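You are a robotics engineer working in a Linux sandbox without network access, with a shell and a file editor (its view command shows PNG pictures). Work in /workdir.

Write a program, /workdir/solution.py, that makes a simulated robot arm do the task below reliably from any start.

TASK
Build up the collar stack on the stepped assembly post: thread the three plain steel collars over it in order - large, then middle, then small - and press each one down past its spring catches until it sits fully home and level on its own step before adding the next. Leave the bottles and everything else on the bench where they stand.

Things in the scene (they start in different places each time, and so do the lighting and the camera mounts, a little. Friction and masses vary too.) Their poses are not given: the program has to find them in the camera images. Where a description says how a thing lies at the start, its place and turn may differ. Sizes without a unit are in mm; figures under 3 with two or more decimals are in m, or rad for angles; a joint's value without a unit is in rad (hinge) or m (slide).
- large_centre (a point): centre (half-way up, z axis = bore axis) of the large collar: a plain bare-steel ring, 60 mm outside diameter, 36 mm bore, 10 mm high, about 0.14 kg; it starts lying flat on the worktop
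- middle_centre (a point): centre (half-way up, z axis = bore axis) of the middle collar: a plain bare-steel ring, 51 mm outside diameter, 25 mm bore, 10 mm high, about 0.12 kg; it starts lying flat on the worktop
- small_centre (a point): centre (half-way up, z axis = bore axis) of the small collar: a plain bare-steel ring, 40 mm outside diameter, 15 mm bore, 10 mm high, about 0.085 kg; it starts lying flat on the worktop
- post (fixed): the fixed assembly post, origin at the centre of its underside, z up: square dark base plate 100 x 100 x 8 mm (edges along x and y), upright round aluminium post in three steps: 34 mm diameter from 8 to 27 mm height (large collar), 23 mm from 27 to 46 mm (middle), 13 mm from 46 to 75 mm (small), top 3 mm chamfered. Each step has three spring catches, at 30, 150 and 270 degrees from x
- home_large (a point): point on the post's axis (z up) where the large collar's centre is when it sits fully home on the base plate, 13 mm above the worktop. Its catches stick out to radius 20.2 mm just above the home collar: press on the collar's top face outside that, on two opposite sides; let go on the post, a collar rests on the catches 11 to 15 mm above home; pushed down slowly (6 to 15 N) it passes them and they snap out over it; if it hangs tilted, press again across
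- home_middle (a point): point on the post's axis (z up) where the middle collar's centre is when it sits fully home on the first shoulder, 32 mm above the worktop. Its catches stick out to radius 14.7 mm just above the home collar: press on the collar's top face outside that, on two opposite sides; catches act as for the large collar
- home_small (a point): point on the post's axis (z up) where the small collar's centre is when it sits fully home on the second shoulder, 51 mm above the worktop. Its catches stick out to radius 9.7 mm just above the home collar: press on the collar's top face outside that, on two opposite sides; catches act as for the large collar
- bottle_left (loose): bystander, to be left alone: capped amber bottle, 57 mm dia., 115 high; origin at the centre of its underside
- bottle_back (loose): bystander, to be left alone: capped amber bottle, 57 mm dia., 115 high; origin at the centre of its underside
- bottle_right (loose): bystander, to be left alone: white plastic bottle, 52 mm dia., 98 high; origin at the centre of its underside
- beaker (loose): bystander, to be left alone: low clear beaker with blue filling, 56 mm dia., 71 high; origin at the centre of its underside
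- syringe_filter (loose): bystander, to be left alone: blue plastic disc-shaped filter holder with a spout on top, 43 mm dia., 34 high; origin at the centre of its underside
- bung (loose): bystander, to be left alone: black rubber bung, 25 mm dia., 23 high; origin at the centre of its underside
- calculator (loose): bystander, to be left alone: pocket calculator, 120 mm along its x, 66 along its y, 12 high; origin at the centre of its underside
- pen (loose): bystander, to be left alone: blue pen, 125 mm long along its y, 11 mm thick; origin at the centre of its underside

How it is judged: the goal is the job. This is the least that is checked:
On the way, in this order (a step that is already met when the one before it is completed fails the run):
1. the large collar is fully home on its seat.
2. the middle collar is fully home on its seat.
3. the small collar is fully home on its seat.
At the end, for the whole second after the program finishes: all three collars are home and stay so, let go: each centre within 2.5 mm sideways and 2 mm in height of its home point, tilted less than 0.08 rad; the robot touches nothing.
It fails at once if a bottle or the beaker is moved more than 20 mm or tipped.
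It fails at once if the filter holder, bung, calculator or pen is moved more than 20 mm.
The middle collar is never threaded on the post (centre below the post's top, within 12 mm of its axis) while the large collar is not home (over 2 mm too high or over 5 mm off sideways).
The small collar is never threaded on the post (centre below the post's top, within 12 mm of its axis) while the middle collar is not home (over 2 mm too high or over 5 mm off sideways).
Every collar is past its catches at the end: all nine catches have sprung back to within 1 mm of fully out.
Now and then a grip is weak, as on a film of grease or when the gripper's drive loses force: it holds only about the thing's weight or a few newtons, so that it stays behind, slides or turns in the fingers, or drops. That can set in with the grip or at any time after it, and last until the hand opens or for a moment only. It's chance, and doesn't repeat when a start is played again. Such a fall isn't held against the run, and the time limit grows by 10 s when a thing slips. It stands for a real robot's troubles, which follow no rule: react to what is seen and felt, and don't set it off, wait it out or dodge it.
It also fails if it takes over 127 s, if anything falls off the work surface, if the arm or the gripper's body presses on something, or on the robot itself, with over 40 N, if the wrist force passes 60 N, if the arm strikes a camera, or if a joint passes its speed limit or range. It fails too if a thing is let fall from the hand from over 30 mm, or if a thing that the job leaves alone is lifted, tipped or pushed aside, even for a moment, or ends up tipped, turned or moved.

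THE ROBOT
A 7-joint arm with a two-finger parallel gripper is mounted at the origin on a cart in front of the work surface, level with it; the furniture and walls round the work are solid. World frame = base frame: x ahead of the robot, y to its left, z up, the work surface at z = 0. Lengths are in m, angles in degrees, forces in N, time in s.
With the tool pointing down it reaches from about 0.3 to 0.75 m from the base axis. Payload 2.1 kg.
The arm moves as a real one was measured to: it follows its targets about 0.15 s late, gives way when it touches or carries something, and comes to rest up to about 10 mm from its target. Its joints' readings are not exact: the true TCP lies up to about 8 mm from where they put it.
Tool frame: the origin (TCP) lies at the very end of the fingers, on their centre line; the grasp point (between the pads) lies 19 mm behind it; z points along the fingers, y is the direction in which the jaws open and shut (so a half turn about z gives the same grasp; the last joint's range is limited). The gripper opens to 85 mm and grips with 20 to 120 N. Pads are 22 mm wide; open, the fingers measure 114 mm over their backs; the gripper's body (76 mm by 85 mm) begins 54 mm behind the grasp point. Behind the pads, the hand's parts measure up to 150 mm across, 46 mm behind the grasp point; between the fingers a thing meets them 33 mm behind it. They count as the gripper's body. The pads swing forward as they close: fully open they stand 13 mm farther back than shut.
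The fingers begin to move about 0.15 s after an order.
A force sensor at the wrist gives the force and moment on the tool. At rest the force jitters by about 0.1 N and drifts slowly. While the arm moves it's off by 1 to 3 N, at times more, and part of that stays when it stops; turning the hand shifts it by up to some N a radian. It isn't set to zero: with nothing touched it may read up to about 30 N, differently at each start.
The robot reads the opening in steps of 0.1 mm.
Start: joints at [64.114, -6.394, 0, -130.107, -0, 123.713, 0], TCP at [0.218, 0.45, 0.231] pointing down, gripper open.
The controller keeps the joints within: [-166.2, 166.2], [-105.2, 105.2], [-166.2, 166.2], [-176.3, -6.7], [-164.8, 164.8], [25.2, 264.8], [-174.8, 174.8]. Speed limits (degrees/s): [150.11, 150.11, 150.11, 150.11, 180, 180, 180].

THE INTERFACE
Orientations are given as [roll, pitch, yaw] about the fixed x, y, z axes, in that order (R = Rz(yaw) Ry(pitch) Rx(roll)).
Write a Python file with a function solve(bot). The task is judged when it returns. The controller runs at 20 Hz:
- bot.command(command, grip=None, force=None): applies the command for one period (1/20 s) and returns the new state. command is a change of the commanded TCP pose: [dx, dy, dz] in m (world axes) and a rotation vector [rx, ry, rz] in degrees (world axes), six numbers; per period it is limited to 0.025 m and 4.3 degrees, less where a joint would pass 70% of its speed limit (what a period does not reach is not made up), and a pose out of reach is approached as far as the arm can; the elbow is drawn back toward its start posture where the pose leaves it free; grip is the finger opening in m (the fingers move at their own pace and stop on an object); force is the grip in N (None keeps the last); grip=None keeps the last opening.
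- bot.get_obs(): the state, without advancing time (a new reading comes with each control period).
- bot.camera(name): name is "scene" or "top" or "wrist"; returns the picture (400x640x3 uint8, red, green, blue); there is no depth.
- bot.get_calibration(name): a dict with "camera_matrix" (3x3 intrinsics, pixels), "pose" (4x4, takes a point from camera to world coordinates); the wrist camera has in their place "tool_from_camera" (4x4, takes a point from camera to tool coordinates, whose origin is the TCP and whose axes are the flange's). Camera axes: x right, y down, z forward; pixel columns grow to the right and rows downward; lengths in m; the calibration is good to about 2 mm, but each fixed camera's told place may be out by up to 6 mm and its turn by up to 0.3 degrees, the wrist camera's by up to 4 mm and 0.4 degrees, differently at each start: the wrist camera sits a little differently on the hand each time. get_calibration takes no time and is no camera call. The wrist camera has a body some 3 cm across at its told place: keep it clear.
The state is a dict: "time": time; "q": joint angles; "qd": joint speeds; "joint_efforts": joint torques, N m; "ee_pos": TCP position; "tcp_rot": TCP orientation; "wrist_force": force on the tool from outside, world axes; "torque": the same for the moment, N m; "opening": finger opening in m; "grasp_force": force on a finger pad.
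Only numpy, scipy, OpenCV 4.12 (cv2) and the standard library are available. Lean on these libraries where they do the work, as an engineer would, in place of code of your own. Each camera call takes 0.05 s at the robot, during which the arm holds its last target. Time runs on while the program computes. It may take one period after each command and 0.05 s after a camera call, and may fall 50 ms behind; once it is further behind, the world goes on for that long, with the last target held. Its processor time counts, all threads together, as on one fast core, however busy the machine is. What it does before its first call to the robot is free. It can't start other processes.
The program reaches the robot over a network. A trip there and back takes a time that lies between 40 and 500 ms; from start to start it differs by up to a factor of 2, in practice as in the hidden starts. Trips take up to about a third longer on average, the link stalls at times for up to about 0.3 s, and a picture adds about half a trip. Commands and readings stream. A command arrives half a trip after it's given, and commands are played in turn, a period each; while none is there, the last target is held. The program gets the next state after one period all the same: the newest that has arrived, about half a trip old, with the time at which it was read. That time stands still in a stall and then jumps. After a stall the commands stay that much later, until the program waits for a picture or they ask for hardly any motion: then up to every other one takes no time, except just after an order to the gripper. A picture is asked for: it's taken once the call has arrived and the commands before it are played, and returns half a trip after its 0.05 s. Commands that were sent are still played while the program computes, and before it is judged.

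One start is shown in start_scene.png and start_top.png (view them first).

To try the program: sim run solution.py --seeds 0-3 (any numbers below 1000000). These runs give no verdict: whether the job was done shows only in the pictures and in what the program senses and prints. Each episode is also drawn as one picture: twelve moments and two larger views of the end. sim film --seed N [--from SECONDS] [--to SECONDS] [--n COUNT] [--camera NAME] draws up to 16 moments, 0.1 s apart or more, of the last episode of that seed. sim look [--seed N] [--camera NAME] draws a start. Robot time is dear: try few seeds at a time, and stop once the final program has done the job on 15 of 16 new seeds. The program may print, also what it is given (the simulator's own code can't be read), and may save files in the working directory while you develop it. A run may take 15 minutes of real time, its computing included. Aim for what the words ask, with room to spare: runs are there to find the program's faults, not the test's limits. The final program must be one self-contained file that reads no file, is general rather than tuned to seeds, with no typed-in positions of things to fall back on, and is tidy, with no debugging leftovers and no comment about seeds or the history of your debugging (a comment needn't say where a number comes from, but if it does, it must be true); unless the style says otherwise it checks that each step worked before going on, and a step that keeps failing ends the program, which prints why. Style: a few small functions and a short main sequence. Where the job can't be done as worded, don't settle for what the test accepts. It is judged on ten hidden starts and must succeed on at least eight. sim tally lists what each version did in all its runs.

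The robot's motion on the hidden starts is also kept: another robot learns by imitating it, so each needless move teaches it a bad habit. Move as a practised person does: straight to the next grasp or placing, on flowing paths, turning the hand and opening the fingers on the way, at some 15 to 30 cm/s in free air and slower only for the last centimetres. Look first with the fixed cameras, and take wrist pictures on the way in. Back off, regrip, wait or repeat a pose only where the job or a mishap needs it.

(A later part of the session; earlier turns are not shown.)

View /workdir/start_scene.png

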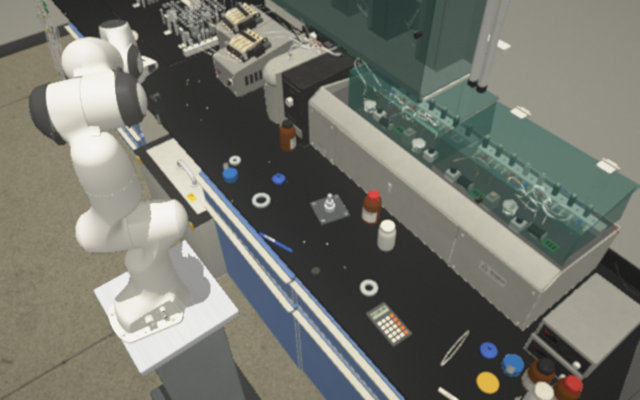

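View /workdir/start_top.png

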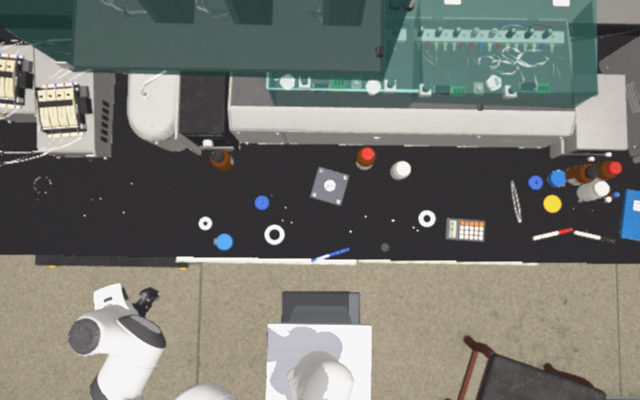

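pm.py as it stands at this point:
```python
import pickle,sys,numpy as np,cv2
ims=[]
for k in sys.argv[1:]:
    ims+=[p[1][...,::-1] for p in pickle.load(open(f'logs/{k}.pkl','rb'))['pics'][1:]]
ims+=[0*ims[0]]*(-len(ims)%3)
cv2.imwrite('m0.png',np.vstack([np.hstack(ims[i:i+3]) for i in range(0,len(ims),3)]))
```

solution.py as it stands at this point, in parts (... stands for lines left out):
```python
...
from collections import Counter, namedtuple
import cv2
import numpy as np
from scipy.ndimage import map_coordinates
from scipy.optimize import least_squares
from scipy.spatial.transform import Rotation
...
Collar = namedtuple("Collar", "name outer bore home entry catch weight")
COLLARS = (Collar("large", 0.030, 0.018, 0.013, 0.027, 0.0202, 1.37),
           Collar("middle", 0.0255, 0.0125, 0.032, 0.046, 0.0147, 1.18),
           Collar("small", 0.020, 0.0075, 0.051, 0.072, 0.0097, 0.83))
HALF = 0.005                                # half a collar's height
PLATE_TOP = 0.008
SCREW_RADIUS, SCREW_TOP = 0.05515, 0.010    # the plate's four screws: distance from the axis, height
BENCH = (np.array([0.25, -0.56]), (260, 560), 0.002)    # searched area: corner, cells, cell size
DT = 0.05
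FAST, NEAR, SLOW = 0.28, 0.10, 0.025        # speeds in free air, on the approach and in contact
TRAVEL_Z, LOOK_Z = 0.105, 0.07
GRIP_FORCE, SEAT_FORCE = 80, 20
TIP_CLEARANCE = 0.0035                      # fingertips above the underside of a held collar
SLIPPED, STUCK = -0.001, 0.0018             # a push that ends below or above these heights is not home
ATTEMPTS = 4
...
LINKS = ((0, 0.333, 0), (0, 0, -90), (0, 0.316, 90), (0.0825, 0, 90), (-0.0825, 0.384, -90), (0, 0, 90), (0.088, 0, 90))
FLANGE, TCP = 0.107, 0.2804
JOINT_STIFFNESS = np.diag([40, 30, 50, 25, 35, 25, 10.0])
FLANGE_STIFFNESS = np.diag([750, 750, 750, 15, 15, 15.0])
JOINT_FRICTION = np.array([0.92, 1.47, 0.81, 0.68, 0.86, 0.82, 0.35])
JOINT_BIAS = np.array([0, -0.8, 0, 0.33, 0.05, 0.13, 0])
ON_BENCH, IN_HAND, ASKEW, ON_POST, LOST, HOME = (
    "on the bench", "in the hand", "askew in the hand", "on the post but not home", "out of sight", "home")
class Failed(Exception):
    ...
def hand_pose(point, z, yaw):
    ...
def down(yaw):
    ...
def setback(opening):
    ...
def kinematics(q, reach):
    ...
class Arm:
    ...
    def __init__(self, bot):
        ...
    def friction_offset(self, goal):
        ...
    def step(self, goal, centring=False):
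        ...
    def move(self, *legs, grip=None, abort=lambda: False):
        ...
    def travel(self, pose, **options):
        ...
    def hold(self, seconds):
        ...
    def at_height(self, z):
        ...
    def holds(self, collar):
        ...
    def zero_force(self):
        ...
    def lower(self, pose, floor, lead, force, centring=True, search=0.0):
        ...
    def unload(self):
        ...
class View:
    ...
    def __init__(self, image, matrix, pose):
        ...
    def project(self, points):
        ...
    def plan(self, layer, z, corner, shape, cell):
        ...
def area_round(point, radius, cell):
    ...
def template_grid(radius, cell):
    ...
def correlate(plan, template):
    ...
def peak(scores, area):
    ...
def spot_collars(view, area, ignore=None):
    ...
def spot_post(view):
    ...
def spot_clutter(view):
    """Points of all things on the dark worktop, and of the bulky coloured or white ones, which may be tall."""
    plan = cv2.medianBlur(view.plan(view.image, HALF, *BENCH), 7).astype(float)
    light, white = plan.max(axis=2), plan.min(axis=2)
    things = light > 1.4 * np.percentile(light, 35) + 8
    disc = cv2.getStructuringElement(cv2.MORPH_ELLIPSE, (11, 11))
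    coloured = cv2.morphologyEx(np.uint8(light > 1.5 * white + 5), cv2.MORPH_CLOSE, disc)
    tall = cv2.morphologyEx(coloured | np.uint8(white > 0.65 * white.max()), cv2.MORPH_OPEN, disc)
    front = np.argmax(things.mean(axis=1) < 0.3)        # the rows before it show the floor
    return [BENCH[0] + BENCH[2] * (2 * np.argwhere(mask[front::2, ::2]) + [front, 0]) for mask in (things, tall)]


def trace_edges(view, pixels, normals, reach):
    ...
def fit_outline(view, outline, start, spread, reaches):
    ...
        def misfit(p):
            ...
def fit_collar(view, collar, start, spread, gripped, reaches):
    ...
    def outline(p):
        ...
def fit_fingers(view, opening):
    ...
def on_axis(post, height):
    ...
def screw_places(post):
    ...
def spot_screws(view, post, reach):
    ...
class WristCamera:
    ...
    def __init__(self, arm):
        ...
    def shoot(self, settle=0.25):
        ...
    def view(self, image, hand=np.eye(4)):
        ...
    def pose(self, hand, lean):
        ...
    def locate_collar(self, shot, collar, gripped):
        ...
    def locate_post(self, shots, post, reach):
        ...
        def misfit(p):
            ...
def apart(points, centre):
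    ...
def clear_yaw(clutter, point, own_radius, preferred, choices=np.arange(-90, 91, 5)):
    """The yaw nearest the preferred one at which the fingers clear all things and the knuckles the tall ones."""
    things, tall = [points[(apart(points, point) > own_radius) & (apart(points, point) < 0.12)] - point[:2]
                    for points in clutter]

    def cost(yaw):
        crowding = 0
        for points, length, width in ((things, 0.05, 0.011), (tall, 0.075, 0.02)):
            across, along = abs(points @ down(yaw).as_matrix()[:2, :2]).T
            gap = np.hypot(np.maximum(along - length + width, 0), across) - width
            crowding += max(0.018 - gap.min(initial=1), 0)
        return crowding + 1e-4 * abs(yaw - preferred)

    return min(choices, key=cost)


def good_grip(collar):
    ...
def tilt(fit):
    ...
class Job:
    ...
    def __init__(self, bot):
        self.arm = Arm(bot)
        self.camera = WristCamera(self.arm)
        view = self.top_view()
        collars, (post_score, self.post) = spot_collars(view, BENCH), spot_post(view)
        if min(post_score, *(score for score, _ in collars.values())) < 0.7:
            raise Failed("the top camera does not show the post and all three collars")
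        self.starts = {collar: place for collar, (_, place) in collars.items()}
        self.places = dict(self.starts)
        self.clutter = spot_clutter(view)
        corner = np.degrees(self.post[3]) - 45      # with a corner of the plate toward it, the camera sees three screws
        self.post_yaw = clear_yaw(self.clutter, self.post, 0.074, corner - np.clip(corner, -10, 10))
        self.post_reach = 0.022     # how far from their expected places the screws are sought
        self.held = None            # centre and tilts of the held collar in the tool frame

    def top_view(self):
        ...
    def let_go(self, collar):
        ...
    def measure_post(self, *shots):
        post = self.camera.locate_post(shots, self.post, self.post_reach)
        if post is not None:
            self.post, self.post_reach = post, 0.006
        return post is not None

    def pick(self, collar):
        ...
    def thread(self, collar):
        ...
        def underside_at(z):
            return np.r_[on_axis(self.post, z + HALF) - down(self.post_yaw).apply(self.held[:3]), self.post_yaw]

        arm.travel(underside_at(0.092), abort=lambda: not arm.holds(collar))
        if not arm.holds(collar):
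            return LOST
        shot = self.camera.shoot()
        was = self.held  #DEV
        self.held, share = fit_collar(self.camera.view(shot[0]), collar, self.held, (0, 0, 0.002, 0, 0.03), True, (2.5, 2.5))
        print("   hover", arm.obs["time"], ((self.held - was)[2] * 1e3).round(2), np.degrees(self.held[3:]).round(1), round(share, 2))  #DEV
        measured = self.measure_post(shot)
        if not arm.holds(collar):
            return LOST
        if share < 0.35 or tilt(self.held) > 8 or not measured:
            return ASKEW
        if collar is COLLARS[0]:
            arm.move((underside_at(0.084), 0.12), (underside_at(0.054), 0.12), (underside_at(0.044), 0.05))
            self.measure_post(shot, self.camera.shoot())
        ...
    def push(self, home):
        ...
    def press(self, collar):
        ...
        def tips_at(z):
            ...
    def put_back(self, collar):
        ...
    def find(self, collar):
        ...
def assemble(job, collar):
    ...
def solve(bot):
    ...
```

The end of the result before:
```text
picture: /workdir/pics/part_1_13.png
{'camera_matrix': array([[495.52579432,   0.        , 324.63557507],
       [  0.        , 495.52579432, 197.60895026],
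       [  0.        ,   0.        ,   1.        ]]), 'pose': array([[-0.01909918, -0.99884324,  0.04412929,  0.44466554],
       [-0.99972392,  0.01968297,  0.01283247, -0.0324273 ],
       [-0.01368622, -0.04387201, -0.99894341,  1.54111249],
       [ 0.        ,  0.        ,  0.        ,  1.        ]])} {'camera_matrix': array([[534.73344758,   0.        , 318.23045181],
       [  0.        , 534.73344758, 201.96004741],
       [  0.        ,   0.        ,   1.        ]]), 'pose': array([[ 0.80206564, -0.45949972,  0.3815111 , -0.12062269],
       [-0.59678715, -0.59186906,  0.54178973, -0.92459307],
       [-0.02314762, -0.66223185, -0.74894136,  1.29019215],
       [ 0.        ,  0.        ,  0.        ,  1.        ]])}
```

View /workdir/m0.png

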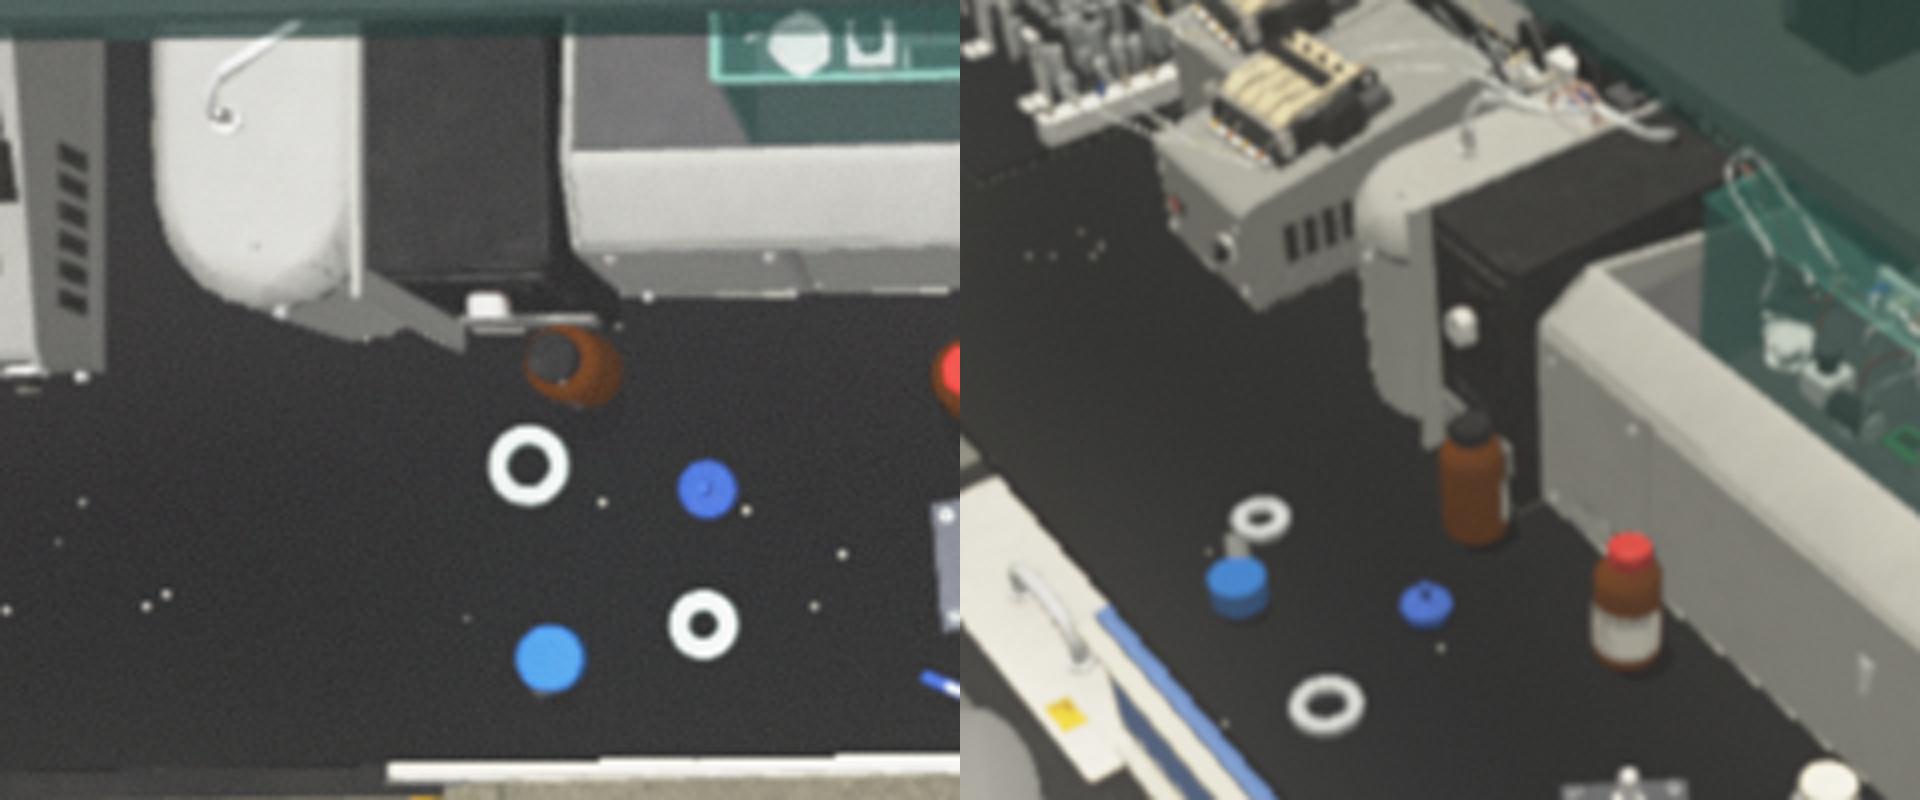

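```bash
cd /workdir; python3 - <<'E'
import pickle,numpy as np,cv2
from solution import *
np.set_printoptions(precision=3,suppress=True)
S=pickle.load(open('logs/17.pkl','rb'))['steps']
F0=np.mean([s[2]['wrist_force'] for s in S[57:66]],0);T0=np.mean([s[2]['torque'] for s in S[57:66]],0)
for a,b in((78,79),(80,81),(85,91),(94,100)):
    F=np.mean([s[2]['wrist_force'] for s in S[a:b]],0)-F0;T=np.mean([s[2]['torque'] for s in S[a:b]],0)-T0
    o=S[a][2]['ee_pos'];r=np.cross(F,T)/(F@F);u=F/np.linalg.norm(F);print(o,F,T,'closest',r,'at x=.07',r+u*(.07-r[0])/u[0])
S=pickle.load(open('logs/7.pkl','rb'))['steps']
i=[k for k,s in enumerate(S) if 13.0<s[2]['time']<13.5];j=[k for k,s in enumerate(S) if 10.6<s[2]['time']<11.1]
m=lambda I,k:np.mean([S[n][2][k] for n in I],0);F=m(i,'wrist_force')-m(j,'wrist_force');T=m(i,'torque')-m(j,'torque');print(F,T)
ims=[]
d=pickle.load(open('d/start0.pkl','rb'));ims=[cv2.resize(d['top'][0][260:380,50:200,::-1],None,fx=5,fy=5,interpolation=cv2.INTER_CUBIC)]
p=cv2.imread('pics/part_0_13.png');ims.append(cv2.resize(p[10:130,900:1050],None,fx=5,fy=5,interpolation=cv2.INTER_CUBIC))
cv2.imwrite('m0.png',np.hstack(ims))
E
```

View /workdir/m0.png

View /workdir/pics/part_1_13.png

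```text
[0.583 0.335 0.019] [-13.123  -4.124  11.403] [-0.804  0.038 -0.634] closest [ 0.007 -0.055 -0.012] at x=.07 [ 0.07  -0.035 -0.067]
[0.582 0.337 0.015] [-6.525 -1.596  1.671] [-0.175  0.47  -0.237] closest [-0.008 -0.038 -0.07 ] at x=.07 [ 0.07  -0.019 -0.09 ]
[0.58  0.34  0.007] [-6.665 -0.642  1.48 ] [-0.113  0.457 -0.216] closest [-0.011 -0.034 -0.066] at x=.07 [ 0.07  -0.026 -0.084]
[0.58  0.34  0.007] [-9.552 -1.12   3.642] [-0.248  0.919 -0.258] closest [-0.029 -0.032 -0.086] at x=.07 [ 0.07  -0.02  -0.123]
[-7.061  1.618 21.513] [ 0.125  2.012 -0.005]
```

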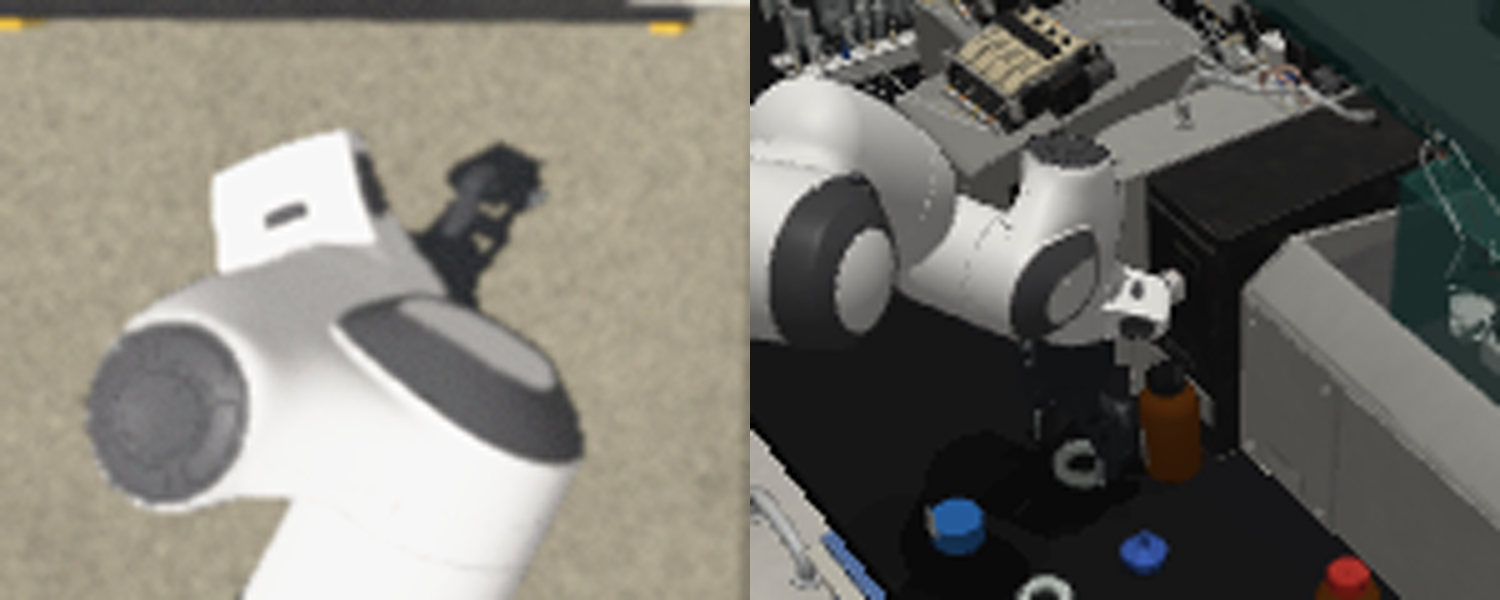

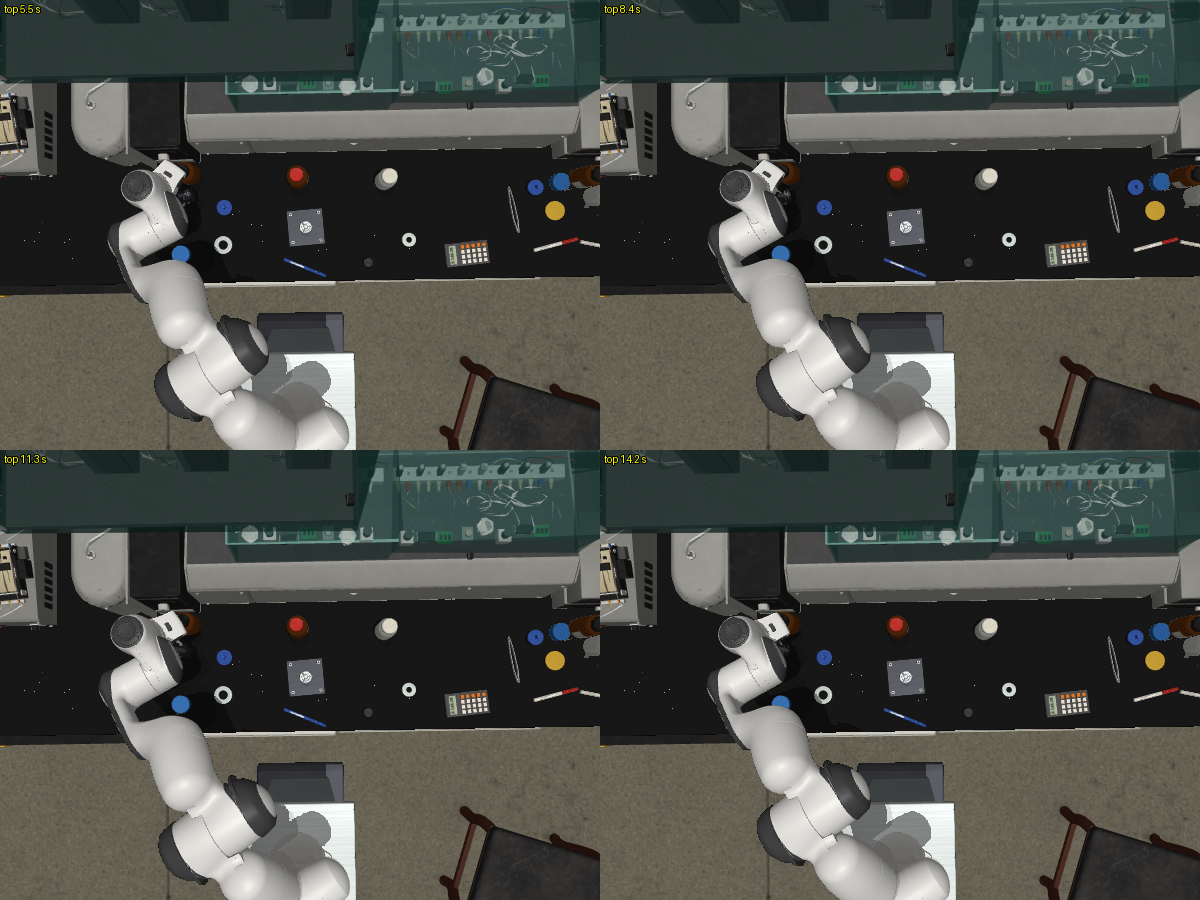

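```bash
cd /workdir; python3 - <<'E'
s=open('/workdir/solution.py').read()
def R(a,b):
    global s
    assert s.count(a)==1,a
    s=s.replace(a,b)
R('''    """Points of all things on the dark worktop, and of the bulky coloured or white ones, which may be tall."""''',
'''    """Points of all things on the dark worktop, of the bulky ones, which may be tall, and of the machines behind."""''')
R('''    front = np.argmax(things.mean(axis=1) < 0.3)        # the rows before it show the floor
    return [BENCH[0] + BENCH[2] * (2 * np.argwhere(mask[front::2, ::2]) + [front, 0]) for mask in (things, tall)]
''','''    _, blobs = cv2.connectedComponents(np.uint8(things & ~(coloured > 0)))
    machines = (blobs > 0) & np.isin(blobs, blobs[-1])
    front = np.argmax(things.mean(axis=1) < 0.3)        # the rows before it show the floor
    return [BENCH[0] + BENCH[2] * (2 * np.argwhere(mask[front::2, ::2]) + [front, 0]) for mask in (things, tall, machines)]
''')
R('''    """The yaw nearest the preferred one at which the fingers clear all things and the knuckles the tall ones."""
    things, tall = [points[(apart(points, point) > own_radius) & (apart(points, point) < 0.12)] - point[:2]
                    for points in clutter]

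    def cost(yaw):
        crowding = 0
''','''    """The yaw nearest the preferred one that leaves the most room for fingers, knuckles and wrist."""
    things, tall, machines = [points[(apart(points, point) > own_radius) & (apart(points, point) < 0.18)] - point[:2]
                              for points in clutter]

    def cost(yaw):
        bracket = 0.09 * np.cos(np.radians(max(abs(yaw - 45) - 20, 0)))     # how far ahead the wrist's bracket sticks out
        crowding = max(bracket + 0.025 - machines[:, 0].min(initial=1), 0)
''')
open('/workdir/solution.py','w').write(s)
E
cat > ymap.py <<'E'
import pickle,sys,numpy as np
from solution import *
ims=[]
for k in sys.argv[1:]:
    L=pickle.load(open(f'logs/{k}.pkl','rb'));im=L['pics'][0][1];c=L['cal']['top'];v=View(im,c['camera_matrix'],c['pose']);s,p=spot_post(v);cl=spot_clutter(v)
    pl=v.plan(im,HALF,*BENCH)[...,::-1].copy()
    for pts,col in zip(cl,((0,255,0),(0,0,255),(255,0,0))):
        ij=np.rint((pts-BENCH[0])/.002).astype(int);pl[ij[:,0],ij[:,1]]=col
    co=np.degrees(p[3])-45;py=clear_yaw(cl,p,.074,co-np.clip(co,-10,10));out=[]
    for x,r,pref in [(p,.074,py)]+[(x,c.outer+.008,(64+py)/2 if c.name=='large' else py) for c,(s,x) in spot_collars(v,BENCH).items()]:
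        y=clear_yaw(cl,x,r,pref);d=down(y).as_matrix()[:2,1]*.075;P=lambda q:tuple(((q-BENCH[0])/.002).astype(int)[::-1]);out.append(int(y))
        cv2.line(pl,P(x[:2]+d),P(x[:2]-d),(0,255,255),2);cv2.line(pl,P(x[:2]),P(x[:2]+down(y-45).as_matrix()[:2,0]*.088),(255,255,0),1)
    ims.append(pl[::-1,::-1]);print(k,round(co),out,cl[2][:,0].min().round(3))
cv2.imwrite('m0.png',np.vstack([np.hstack(ims[i:i+3]) for i in range(0,len(ims),3)]))
E
python3 ymap.py 3 6 7 8 9 10 11 12 13 14 15 17; cat > scan.py <<'E'
import pickle,sys,numpy as np
for k in sys.argv[1:]:
    S=pickle.load(open(f'logs/{k}.pkl','rb'))['steps'];f0=S[0][2]['wrist_force'];ev=[];weak=[]
    post=S[-1][2]['ee_pos'][:2]
    for i,(c,kw,o) in enumerate(S):
        f=o['wrist_force']-f0
        if np.linalg.norm(o['ee_pos'][:2]-post)>.02 and o['grasp_force']<.5 and np.linalg.norm(f)>6.5 and i>20 and (kw['grip'] or 1)>=o['opening']-.002: ev.append((round(o['time'],1),round(float(np.linalg.norm(f)))))
        if o['ee_pos'][2]>.03 and i>20 and all(s[1]['grip']==kw['grip'] for s in S[i-20:i]) and kw['grip'] and kw['grip']<o['opening']-.004 and o['grasp_force']<70: weak.append((round(o['time'],1),round(o['grasp_force'])))
    print(k,'contacts',ev[:8],'weak',weak[:8])
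E
python3 scan.py $(seq 2 17)
```

View /workdir/m0.png

```text
3 -15 [-5, 30, -5, -5] 0.672
6 35 [25, 45, 25, 25] 0.676
7 15 [5, 35, 60, 5] 0.682
8 35 [25, 35, 25, 25] 0.67
9 -15 [-5, 30, -5, -5] 0.676
10 35 [25, 45, 25, 25] 0.68
11 25 [15, 40, 15, 15] 0.678
12 -25 [-15, 25, -15, -15] 0.678
13 -25 [-15, 50, -40, -15] 0.684
14 25 [15, 40, 15, 55] 0.676
15 -25 [-15, -15, -30, -15] 0.678
17 -45 [-35, -20, -35, -35] 0.68
2 contacts [] weak []
3 contacts [] weak []
4 contacts [] weak [(9.0, 39), (9.0, 35), (9.1, 33), (9.2, 33), (9.2, 33), (9.3, 33), (9.3, 33), (9.8, 33)]
5 contacts [] weak []
6 contacts [] weak []
7 contacts [] weak []
8 contacts [] weak []
9 contacts [] weak []
10 contacts [] weak []
11 contacts [] weak []
12 contacts [] weak []
13 contacts [] weak []
14 contacts [] weak []
15 contacts [] weak []
16 contacts [] weak [(9.0, 52), (9.1, 52), (9.1, 52), (9.2, 52), (9.2, 52), (9.3, 52), (9.3, 52), (9.4, 52)]
17 contacts [(5.2, 17), (5.3, 9), (9.2, 8), (9.3, 9), (9.3, 9), (9.4, 9), (9.4, 9), (9.5, 9)] weak []
```

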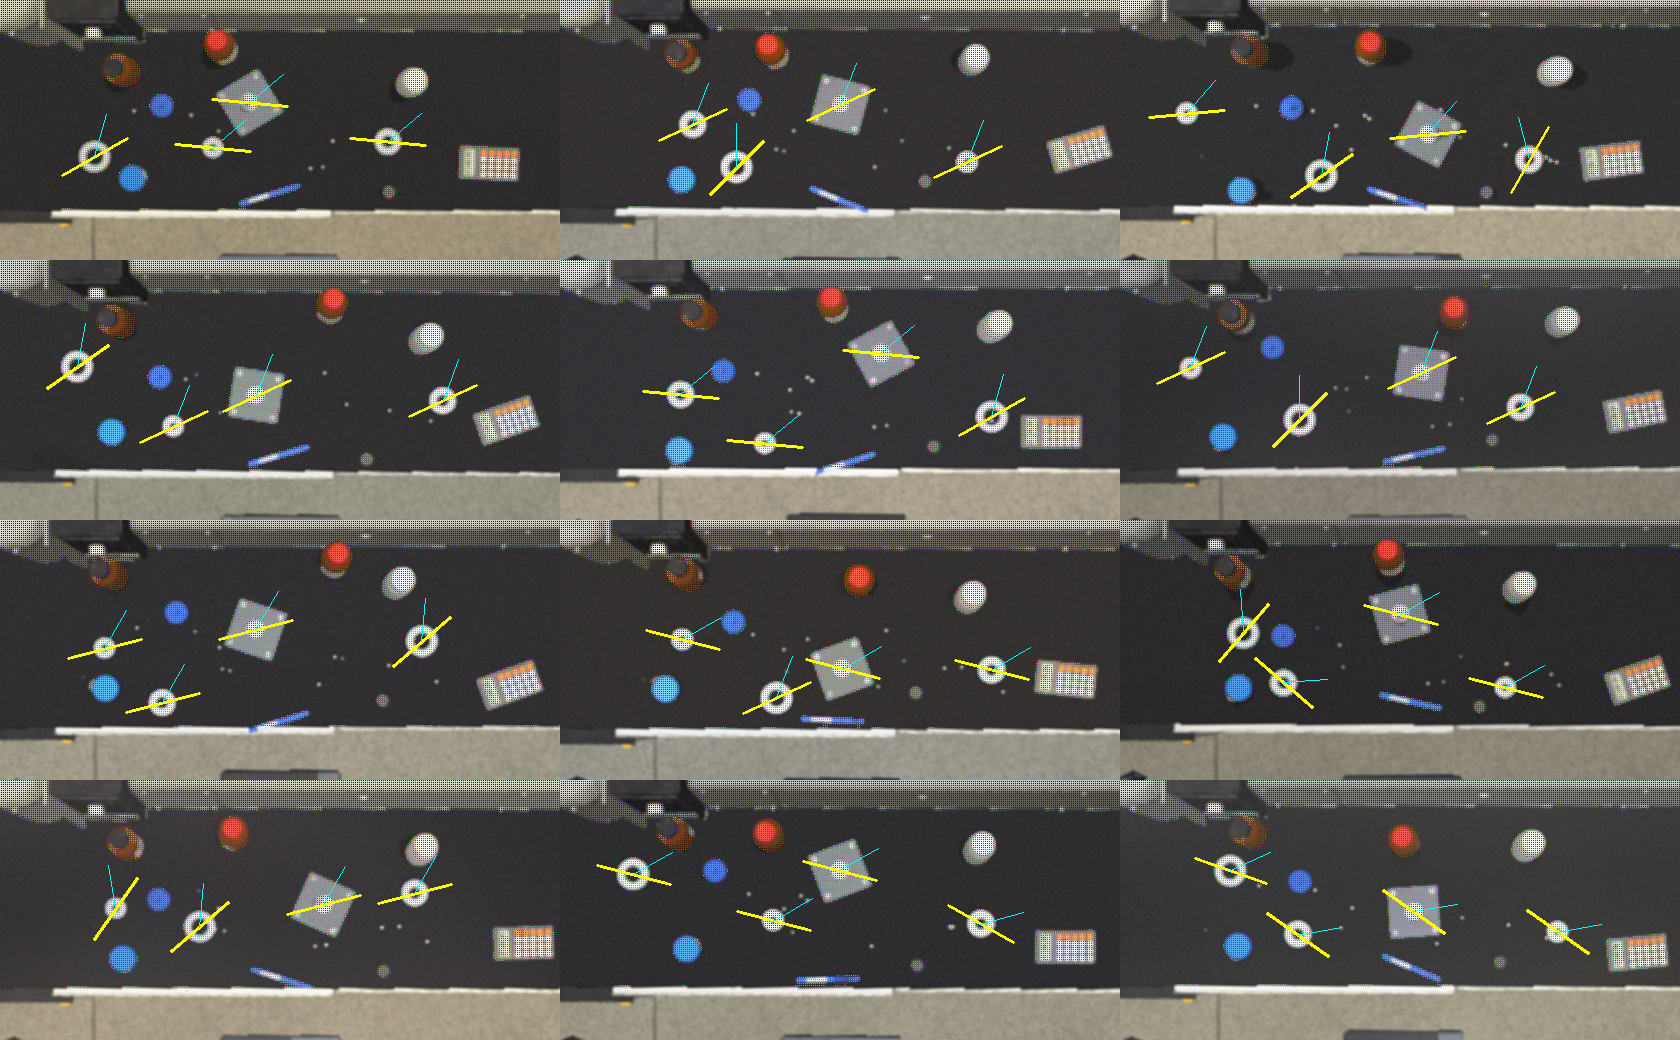

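```bash
cd /workdir; sed -i 's/bracket + 0.025 - machines/bracket + 0.03 - machines/; s/cv2.MORPH_CLOSE, disc)/cv2.MORPH_CLOSE, np.ones((17, 17)))/' solution.py; cat > vel.py <<'E'
import pickle,sys
from solution import *
np.set_printoptions(precision=1,suppress=True,linewidth=250,floatmode='fixed',sign=' ')
for k in sys.argv[1:]:
    L=pickle.load(open(f'logs/{k}.pkl','rb'));out=[]
    for n,im,o,i in L['pics'][1:]:
        if o['ee_pos'][2]>.03:
            v=(kinematics(np.radians(o['q']),TCP)[2]@np.radians(o['qd']))[:3]*1e3
            out.append(('L' if o['grasp_force']<1 else 'P')+str(v))
    print(k,*out[:7],round(L['pics'][0][2]['time'],2))
E
python3 vel.py $(seq 6 17)
```

```text
6 L[ 0.9  0.1  0.4] P[-1.1  0.3 -1.6] P[-0.4  1.2 -0.2] L[-1.0  0.4 -0.4] P[ 1.4 -1.1  1.6] L[ 1.1  2.2 -1.0] P[ 0.1 -1.9  0.2] 0.41
7 L[ 1.2 -0.2  0.7] P[-0.1  1.2 -1.1] P[ 0.2  0.1 -0.6] L[ 0.9  0.3 -0.3] P[ 0.2  0.2 -0.2] L[-1.5  2.4 -0.6] P[-0.3  2.7 -0.3] 0.29
8 L[ 1.0 -1.3 -1.0] P[ 3.7 -0.0  2.0] P[ 0.1 -0.3 -0.0] L[-0.7 -0.8 -1.3] P[ 0.8 -0.8  0.7] L[ 1.0 -0.2  0.5] P[ 0.4 -1.6  0.3] 0.33
9 L[ 0.2 -1.5 -4.5] P[-1.5 -0.2 -2.0] P[ 0.7 -0.0  0.6] L[-0.5  0.3 -1.5] P[ 1.8  2.8  0.3] L[-0.4  0.1 -0.3] P[ 0.7  1.4 -0.4] 0.3
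10 L[-0.0  0.0 -0.3] P[ 1.0  1.7 -0.4] P[ 0.8 -0.3  0.3] L[ 0.9  1.1 -0.4] P[ 0.6 -0.1  0.3] L[-0.4  1.5  0.3] P[ 0.4  1.4  0.0] 0.33
11 L[-0.8 -3.5 -3.4] P[ 1.5 -0.3  1.0] P[ 0.5 -1.4  0.2] L[-0.2  0.7  0.1] P[-0.6  2.2 -1.0] L[ 0.3 -1.3 -1.2] P[ 1.1  0.7  0.7] 0.41
12 L[-0.2 -0.4 -0.0] P[ 0.5  0.9 -0.4] P[ 0.3  0.8 -0.0] L[ 0.8  0.4 -0.5] P[ 0.2 -0.0 -0.1] L[-1.0 -0.2 -2.4] P[ 1.8 -0.2  0.9] 0.38
13 L[ 2.0 -1.2  0.5] P[-0.3  2.5 -0.9] P[-0.9  0.5 -0.3] L[ 0.2 -0.5 -0.0] P[-0.1  0.2 -0.4] L[ 0.0 -0.5  0.4] P[ 0.3  0.9 -0.1] 0.42
14 L[ 0.3 -0.3 -0.7] P[ 0.0 -0.7 -0.3] P[ 0.7  0.3  0.3] L[ 0.2 -0.2 -0.1] P[ 3.7  0.1  2.9] L[ 0.2 -0.9 -1.8] P[-0.3  0.7 -0.1] 0.36
15 L[ 1.6 -1.4 -0.7] P[-0.7  2.9 -1.6] P[-1.4 -0.3 -1.4] L[-0.0  1.4 -1.2] P[ 0.8 -0.6  0.3] L[ 0.1 -0.9 -0.8] P[ 0.1  2.4 -0.1] 0.24
16 L[-2.5 -3.4 -2.6] P[ 0.5 -0.4  0.3] P[ 0.1 -0.1  0.7] L[-0.4  1.5 -0.5] P[ 1.3 -0.2  1.1] L[ 1.2  0.7  0.5] P[ 1.1  1.3  0.7] 0.35
17 L[ 2.2 -1.9  0.3] L[ 0.6 -1.0 -0.2] P[ 0.3 -0.2  0.4] P[-0.6  0.1 -0.4] L[ 0.7  0.1  0.8] P[ 0.0 -0.4 -0.0] L[-1.6  0.4 -1.5] 0.42
```

```bash
cd /workdir; python3 - <<'E'
s=open('/workdir/solution.py').read()
def R(a,b):
    global s
    assert s.count(a)==1,a
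    s=s.replace(a,b)
R('''        post = self.camera.locate_post(shots, self.post, self.post_reach)
        if post is not None:
            self.post, self.post_reach = post, 0.006
        return post is not None
''','''        """Update the post's pose; a single shot is averaged with what was measured before."""
        post = self.camera.locate_post(shots, self.post, 0.006 if self.post_measured else 0.022)
        if post is not None:
            self.post = (self.post + post) / 2 if self.post_measured and len(shots) == 1 else post
            self.post_measured = True
        return self.post_measured
''')
R('''        self.post_reach = 0.022     # how far from their expected places the screws are sought
''','''        self.post_measured = False  # by the wrist camera
''')
R('self.measure_post(shot, self.camera.shoot())','self.measure_post(shot, self.camera.shoot(0.35))')
open('/workdir/solution.py','w').write(s)
E
cat > inject.py <<'E'

import os
def _ticket():
    for k in range(99):
        try: os.mkdir(f'/workdir/tick/{k}'); return k
        except FileExistsError: pass
_PLANS = PLANS
_thread, _step = Job.thread, Arm.step
_st = {'plan': None, 'fault': None, 'n': 0}
def _thr(self, collar):
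    if _st['plan'] is None:
        _st['plan'] = dict(zip(COLLARS, _PLANS[_ticket() % len(_PLANS)]))
    f = _st['plan'].pop(collar, None); print('   INJECT', f)
    if f == 'askew': return ASKEW
    _st.update(fault=f, job=self, collar=collar, start=self.arm.goal.copy())
    if f == 'miss':
        mp = self.measure_post
        def bad(*s):
            self.post = _st.get('true', self.post); r = mp(*s); _st['true'] = self.post; self.post = self.post + [0.002, -0.0025, 0, 0, 0, 0]; return r
        self.measure_post = bad
        try: return _thread(self, collar)
        finally: del self.measure_post; self.post = _st.pop('true')
    return _thread(self, collar)
def _stp(self, goal, centring=False):
    f = _st['fault']
    if f:
        c, d = _st['collar'], apart(goal[:2], _st['job'].post)
        if {'stay': True, 'low': goal[2] > .04, 'mid': apart(goal[:2], _st['start']) > .08, 'late': d < .04, 'hover': d < .006 and goal[2] < .097, 'miss': False,
            'descent': d < .01 and goal[2] < c.entry + .02, 'push': d < .01 and goal[2] < c.entry - .008}[f]:
            _st.update(fault=None, n=10)
    _step(self, goal, centring)
Job.thread, Arm.step = _thr, _stp
_solve0 = solve
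def solve(bot):
    class B:
        def __getattr__(s, k): return getattr(bot, k)
        def command(s, c, grip=None, force=None):
            if _st['n'] > 0: _st['n'] -= 1; grip = 2 * _st['collar'].outer + .0015
            return bot.command(c, grip=grip, force=force)
    _solve0(B())
E
mk(){ rm -rf tick; mkdir tick; (cat solution.py; sed "s/= PLANS/= $1/" inject.py; cat logger.py) > fault.py; }; declare -f mk > mk.sh
mk "[('stay','mid','push'),('mid','hover','askew'),('push','descent','late'),('miss','miss','hover')]"; sim run fault.py --seeds 12-15 | grep -v -e printed -e '  post' -e '  hover'
```

```text
seed 12: ran (63.11 s, 0.23 s of it while the program computed)
  peaks (forces smoothed over 0.04 s; joint_speed as a share of its limit): {'wrist_N': 27.71, 'joint_speed': 0.31}
       look large -20 [584.1 409.1  12.1] [ 4.1 -2.9  7.1] [-0.1  1.8] 0.98 [ -79.8  -25.3 -140. ]
       grip 5.8333 0.055062 85 [ 1.4 -0.9  1.7] [-2.   -0.69  1.84] [0.3 0.9] 0.96
      5.8 s: the large collar is in the hand
       INJECT mid
      8.4 s: the large collar is out of sight
       find top 0.9256127 [0.582 0.298 0.005]
      8.4 s: the large collar is on the bench
       look large -45 [585.4 293.1  11.9] [ 3.4 -4.9  6.9] [0.2 1.5] 0.99 [ -79.8  -25.3 -140. ]
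       grip 13.8833 0.057456 23 [0.1 1.4 1.8] [ 0.84 -0.66  2.65] [0.  1.4] 0.96
       grip 15.3333 0.055062 85 [-1.7  0.3 -0.1] [ 1.43 -0.65  2.35] [0.3 1.6] 0.96
     15.3 s: the large collar is in the hand
       INJECT None
       entry True 21.5417 [-0.5 -0.3 -3.3] [0.8 0.9 0. ]
       push 23.0417 [ 0.52 -0.22  0.22] 20.9 0.055062 87
     23.6 s: the large collar is home
       look middle -30 [ 487.1 -289.    10.9] [ 5.1 -7.   5.9] [0.  1.1] 1.0 [ -79.8  -25.3 -140. ]
       grip 29.05 0.046284000000000006 83 [2.5 0.8 1.4] [ 0.64 -0.77  1.81] [-0.1  1. ] 0.94
     29.1 s: the middle collar is in the hand
       INJECT hover
       entry False 34.2583 [ 0.1 -0.2  1.5] [ 1.4 -0.1  0. ]
     34.8 s: the middle collar is on the post but not home
       push 39.35 [ 0.12  0.24 -0.49] 21.1 0.033383 10
     39.9 s: the middle collar is home
       look small -15 [493.1 129.9  10.9] [ 5.1 -2.1  5.9] [0.1 1.7] 0.97 [ -79.8  -25.3 -140. ]
       grip 44.7583 0.034846 80 [ 1.7 -0.1  1. ] [-0.59 -0.74  1.61] [0.5 1.6] 0.88
     44.8 s: the small collar is in the hand
       INJECT askew
     44.8 s: the small collar is askew in the hand
     49.4 s: the small collar is on the bench
       look small -15 [491.4 134.3  12. ] [3.4 2.3 7. ] [0.2 2.2] 0.98 [ -79.8  -25.3 -140. ]
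       grip 53.85 0.034314000000000004 80 [1.4 0.6 1. ] [-1.92 -0.68  2.93] [0.1 2.1] 0.9
     53.9 s: the small collar is in the hand
       INJECT None
       entry True 57.925 [-0.6  0.1 -4.3] [0.8 0.3 0. ]
       push 60.1667 [ 0.16  0.27 -0.12] 26.4 0.034314000000000004 84
     60.7 s: the small collar is home
    log 18
seed 13: ran (70.73 s, 0.19 s of it while the program computed)
  peaks (forces smoothed over 0.04 s; joint_speed as a share of its limit): {'wrist_N': 33.35, 'joint_speed': 0.27}
       look large -25 [587.4 337.2  11.6] [-0.6 -0.8  6.6] [0.2 2.2] 1.0 [ -81.4  -23.  -141.1]
       grip 6.525 0.055328 85 [-0.2  3.2  1.8] [ 2.29 -0.74  1.7 ] [-0.4  2.3] 0.96
      6.5 s: the large collar is in the hand
       INJECT stay
      8.2 s: the large collar is out of sight
       find top 0.9573217 [0.59  0.34  0.005]
      8.2 s: the large collar is on the bench
       look large -30 [590.6 339.1  12.2] [ 0.6 -0.9  7.2] [0.8 1.6] 1.0 [ -81.4  -23.  -141.1]
       grip 14.15 0.055062 85 [ 1.7 -0.   1.9] [-1.32 -0.68  2.27] [0.6 0.9] 0.97
     14.2 s: the large collar is in the hand
       INJECT None
       entry True 21.275 [-0.9  0.3 -2.8] [ 0.6 -0.4  0. ]
       push 23.1833 [0.98 0.45 0.24] 20.7 0.055062 88
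     23.7 s: the large collar is home
       look middle -35 [461.1 203.1  10.5] [ 1.1 -0.9  5.5] [0.5 0.7] 0.98 [ -81.4  -23.  -141.1]
       grip 29.7167 0.046284000000000006 83 [ 1.6 -0.3  1.1] [-0.56 -0.75  1.4 ] [0.5 0.1] 0.92
     29.7 s: the middle collar is in the hand
       INJECT mid
     32.1 s: the middle collar is out of sight
       find top 0.773076 [0.436 0.324 0.005]
     32.1 s: the middle collar is on the bench
       look middle -35 [440.1 314.4  25.4] [ 4.1 -9.6 20.4] [ 3.5 -7.1] 0.44 [ -81.4  -23.  -141.1]
     35.9 s: the middle collar is out of sight
       find top 0.951985 [0.48  0.112 0.005]
     35.9 s: the middle collar is on the bench
       look middle -35 [480.7 111.7  10.7] [ 0.7 -0.3  5.7] [0.1 0.5] 0.97 [ -81.4  -23.  -141.1]
       grip 42.2417 0.046018 83 [1.4 0.4 1.3] [ 0.69 -0.78  1.91] [0.5 0.4] 0.93
     42.2 s: the middle collar is in the hand
       INJECT None
       entry True 46.9083 [-0.3  0.5 -3. ] [ 2.1 -0.3  0. ]
       push 48.6 [0.83 0.63 0.31] 20.7 0.046018 85
     49.2 s: the middle collar is home
       look small -35 [ 465.3 -318.9   11.3] [-0.7 -2.9  6.3] [-0.9  1.2] 0.98 [ -81.4  -23.  -141.1]
       grip 54.95 0.035112000000000004 80 [1.5 0.2 1. ] [ 1.05 -0.92  1.34] [-0.6  0.9] 0.89
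     55.0 s: the small collar is in the hand
       INJECT push
       entry True 59.7 [-0.4  0.8 -3.2] [ 1.5 -0.4  0. ]
       push 61.6417 [-0.42  0.35 -8.5 ] 2.6 0.036974 80
     62.2 s: the small collar is on the post but not home
       push 67.7167 [ 1.57  0.44 -1.01] 25.2 0.023408 12
     68.3 s: the small collar is home
    log 19
seed 14: ran (71.25 s, 0.14 s of it while the program computed)
  peaks (forces smoothed over 0.04 s; joint_speed as a share of its limit): {'wrist_N': 29.05, 'joint_speed': 0.35}
       look large 45 [ 466.  -223.8   10.5] [ 6.  -7.8  5.5] [-1.  -0.5] 0.99 [ -83.1  -24.  -141.7]
       grip 6.9917 0.055461 86 [4.  1.5 0.7] [-1.93 -0.91  1.  ] [-0.9 -1. ] 0.96
      7.0 s: the large collar is in the hand
       INJECT miss
       entry True 13.025 [-1.4  2.1 -2.5] [ 0.2 -1.2  0. ]
       push 14.525 [-1.67  2.02  0.43] 20.1 0.055461 87
     15.1 s: the large collar is home
       look middle 25 [415.7 228.8  10.2] [ 7.7 -3.2  5.2] [0.4 1.9] 0.98 [ -83.1  -24.  -141.7]
       grip 21.05 0.046151000000000005 83 [1.9 0.4 1.4] [-1.1  -0.68  1.81] [0.5 2. ] 0.94
     21.1 s: the middle collar is in the hand
       INJECT miss
       entry False 26.25 [0.4 0.4 0.3] [ 0.6 -0.5  0. ]
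       search False 33.2417 [ 1.3 -0.2  0.4]
     34.8 s: the middle collar is askew in the hand
     40.6 s: the middle collar is on the bench
       look middle 25 [409.7 233.1  10.3] [1.7 1.1 5.3] [0.3 2.1] 0.98 [ -83.1  -24.  -141.7]
       grip 45.2333 0.046151000000000005 83 [1.8 0.5 1.3] [-1.64 -0.68  1.79] [0.6 2. ] 0.94
     45.2 s: the middle collar is in the hand
       INJECT None
       entry True 50.2417 [ 0.2 -0.9 -3. ] [ 1.4 -0.5  0. ]
       push 51.6417 [ 0.37 -1.27  0.54] 20.2 0.046151000000000005 85
     52.2 s: the middle collar is home
       look small 10 [547.7 354.5  12.1] [ 9.7 -3.5  7.1] [0.3 3.4] 0.98 [ -83.1  -24.  -141.7]
       grip 58.1583 0.034713 80 [ 1.  -0.1  1.3] [-0.99 -0.66  2.06] [0.5 3.2] 0.9
     58.2 s: the small collar is in the hand
       INJECT hover
       entry True 63.1167 [ 0.3  0.2 -3.9] [ 0.4 -0.5  0. ]
     63.6 s: the small collar is on the post but not home
       push 68.4167 [ 0.02  0.18 -0.68] 21.1 0.023408 11
     69.0 s: the small collar is home
    log 20
seed 15: ran (68.3 s, 0.17 s of it while the program computed)
  peaks (forces smoothed over 0.04 s; joint_speed as a share of its limit): {'wrist_N': 30.94, 'joint_speed': 0.42}
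       look large -10 [476.3 271.4  10.5] [ 8.3 -0.6  5.5] [-0.5  1.8] 1.0 [ -80.5  -28.7 -139.7]
       grip 5.9833 0.055328 86 [1.3 1.8 1.5] [ 0.02 -0.87  1.81] [-0.5  1.8] 0.99
      6.0 s: the large collar is in the hand
       INJECT push
       entry True 12.95 [-0.8  0.1 -2.6] [0.6 0.5 0. ]
       push 14.7167 [ 0.41 -2.17 -3.5 ] 20.6 0.053865 83
     15.3 s: the large collar is on the post but not home
       push 20.9 [ 2.48  1.68 -0.32] 21.3 0.044422 11
     21.5 s: the large collar is home
       look middle 5 [535.6 384.7  11.8] [ 7.6 -1.3  6.8] [0.9 1.2] 0.99 [ -80.5  -28.7 -139.7]
       grip 27.4667 0.046284000000000006 83 [1.2 0.  1.4] [ 0.09 -0.73  1.87] [1.  0.7] 0.94
     27.5 s: the middle collar is in the hand
       INJECT descent
       entry True 33.0833 [ 1.2  3.6 -2.6] [0.6 0.3 0. ]
     33.6 s: the middle collar is on the post but not home
       push 38.8333 [2.   5.55 7.53] 20.8 0.033383 9
       push 45.1667 [-0.22 -0.2  -0.52] 20.5 0.033383 10
     45.7 s: the middle collar is home
       look small -25 [ 465.7 -257.3   11.2] [ 5.7 -3.3  6.2] [0.2 1. ] 0.97 [ -80.5  -28.7 -139.7]
       grip 51.1083 0.034979 80 [1.5 0.1 1.2] [ 0.72 -0.95  1.92] [0.4 0.8] 0.89
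     51.1 s: the small collar is in the hand
       INJECT late
     54.2 s: the small collar is out of sight
       find top 0.94026524 [ 0.452 -0.1    0.005]
     54.2 s: the small collar is on the bench
       look small 25 [ 458.2 -103.3   11.1] [ 6.2 -3.3  6.1] [-0.1  0.8] 0.98 [ -80.5  -28.7 -139.7]
       grip 59.3917 0.034979 80 [ 1.4 -0.9  0.7] [ 0.34 -1.    1.96] [-0.   0.7] 0.93
     59.4 s: the small collar is in the hand
       INJECT None
       entry True 63.3417 [-0.5  0.8 -2.7] [ 0.7 -0.5  0. ]
       push 65.3 [ 0.95  0.07 -0.8 ] 21.3 0.035511 83
     65.8 s: the small collar is home
    log 21
seed 12 drawn, picture: /workdir/pics/film_37_12.png
seed 13 drawn, picture: /workdir/pics/film_37_13.png
seed 14 drawn, picture: /workdir/pics/film_37_14.png
seed 15 drawn, picture: /workdir/pics/film_37_15.png
4 run
```

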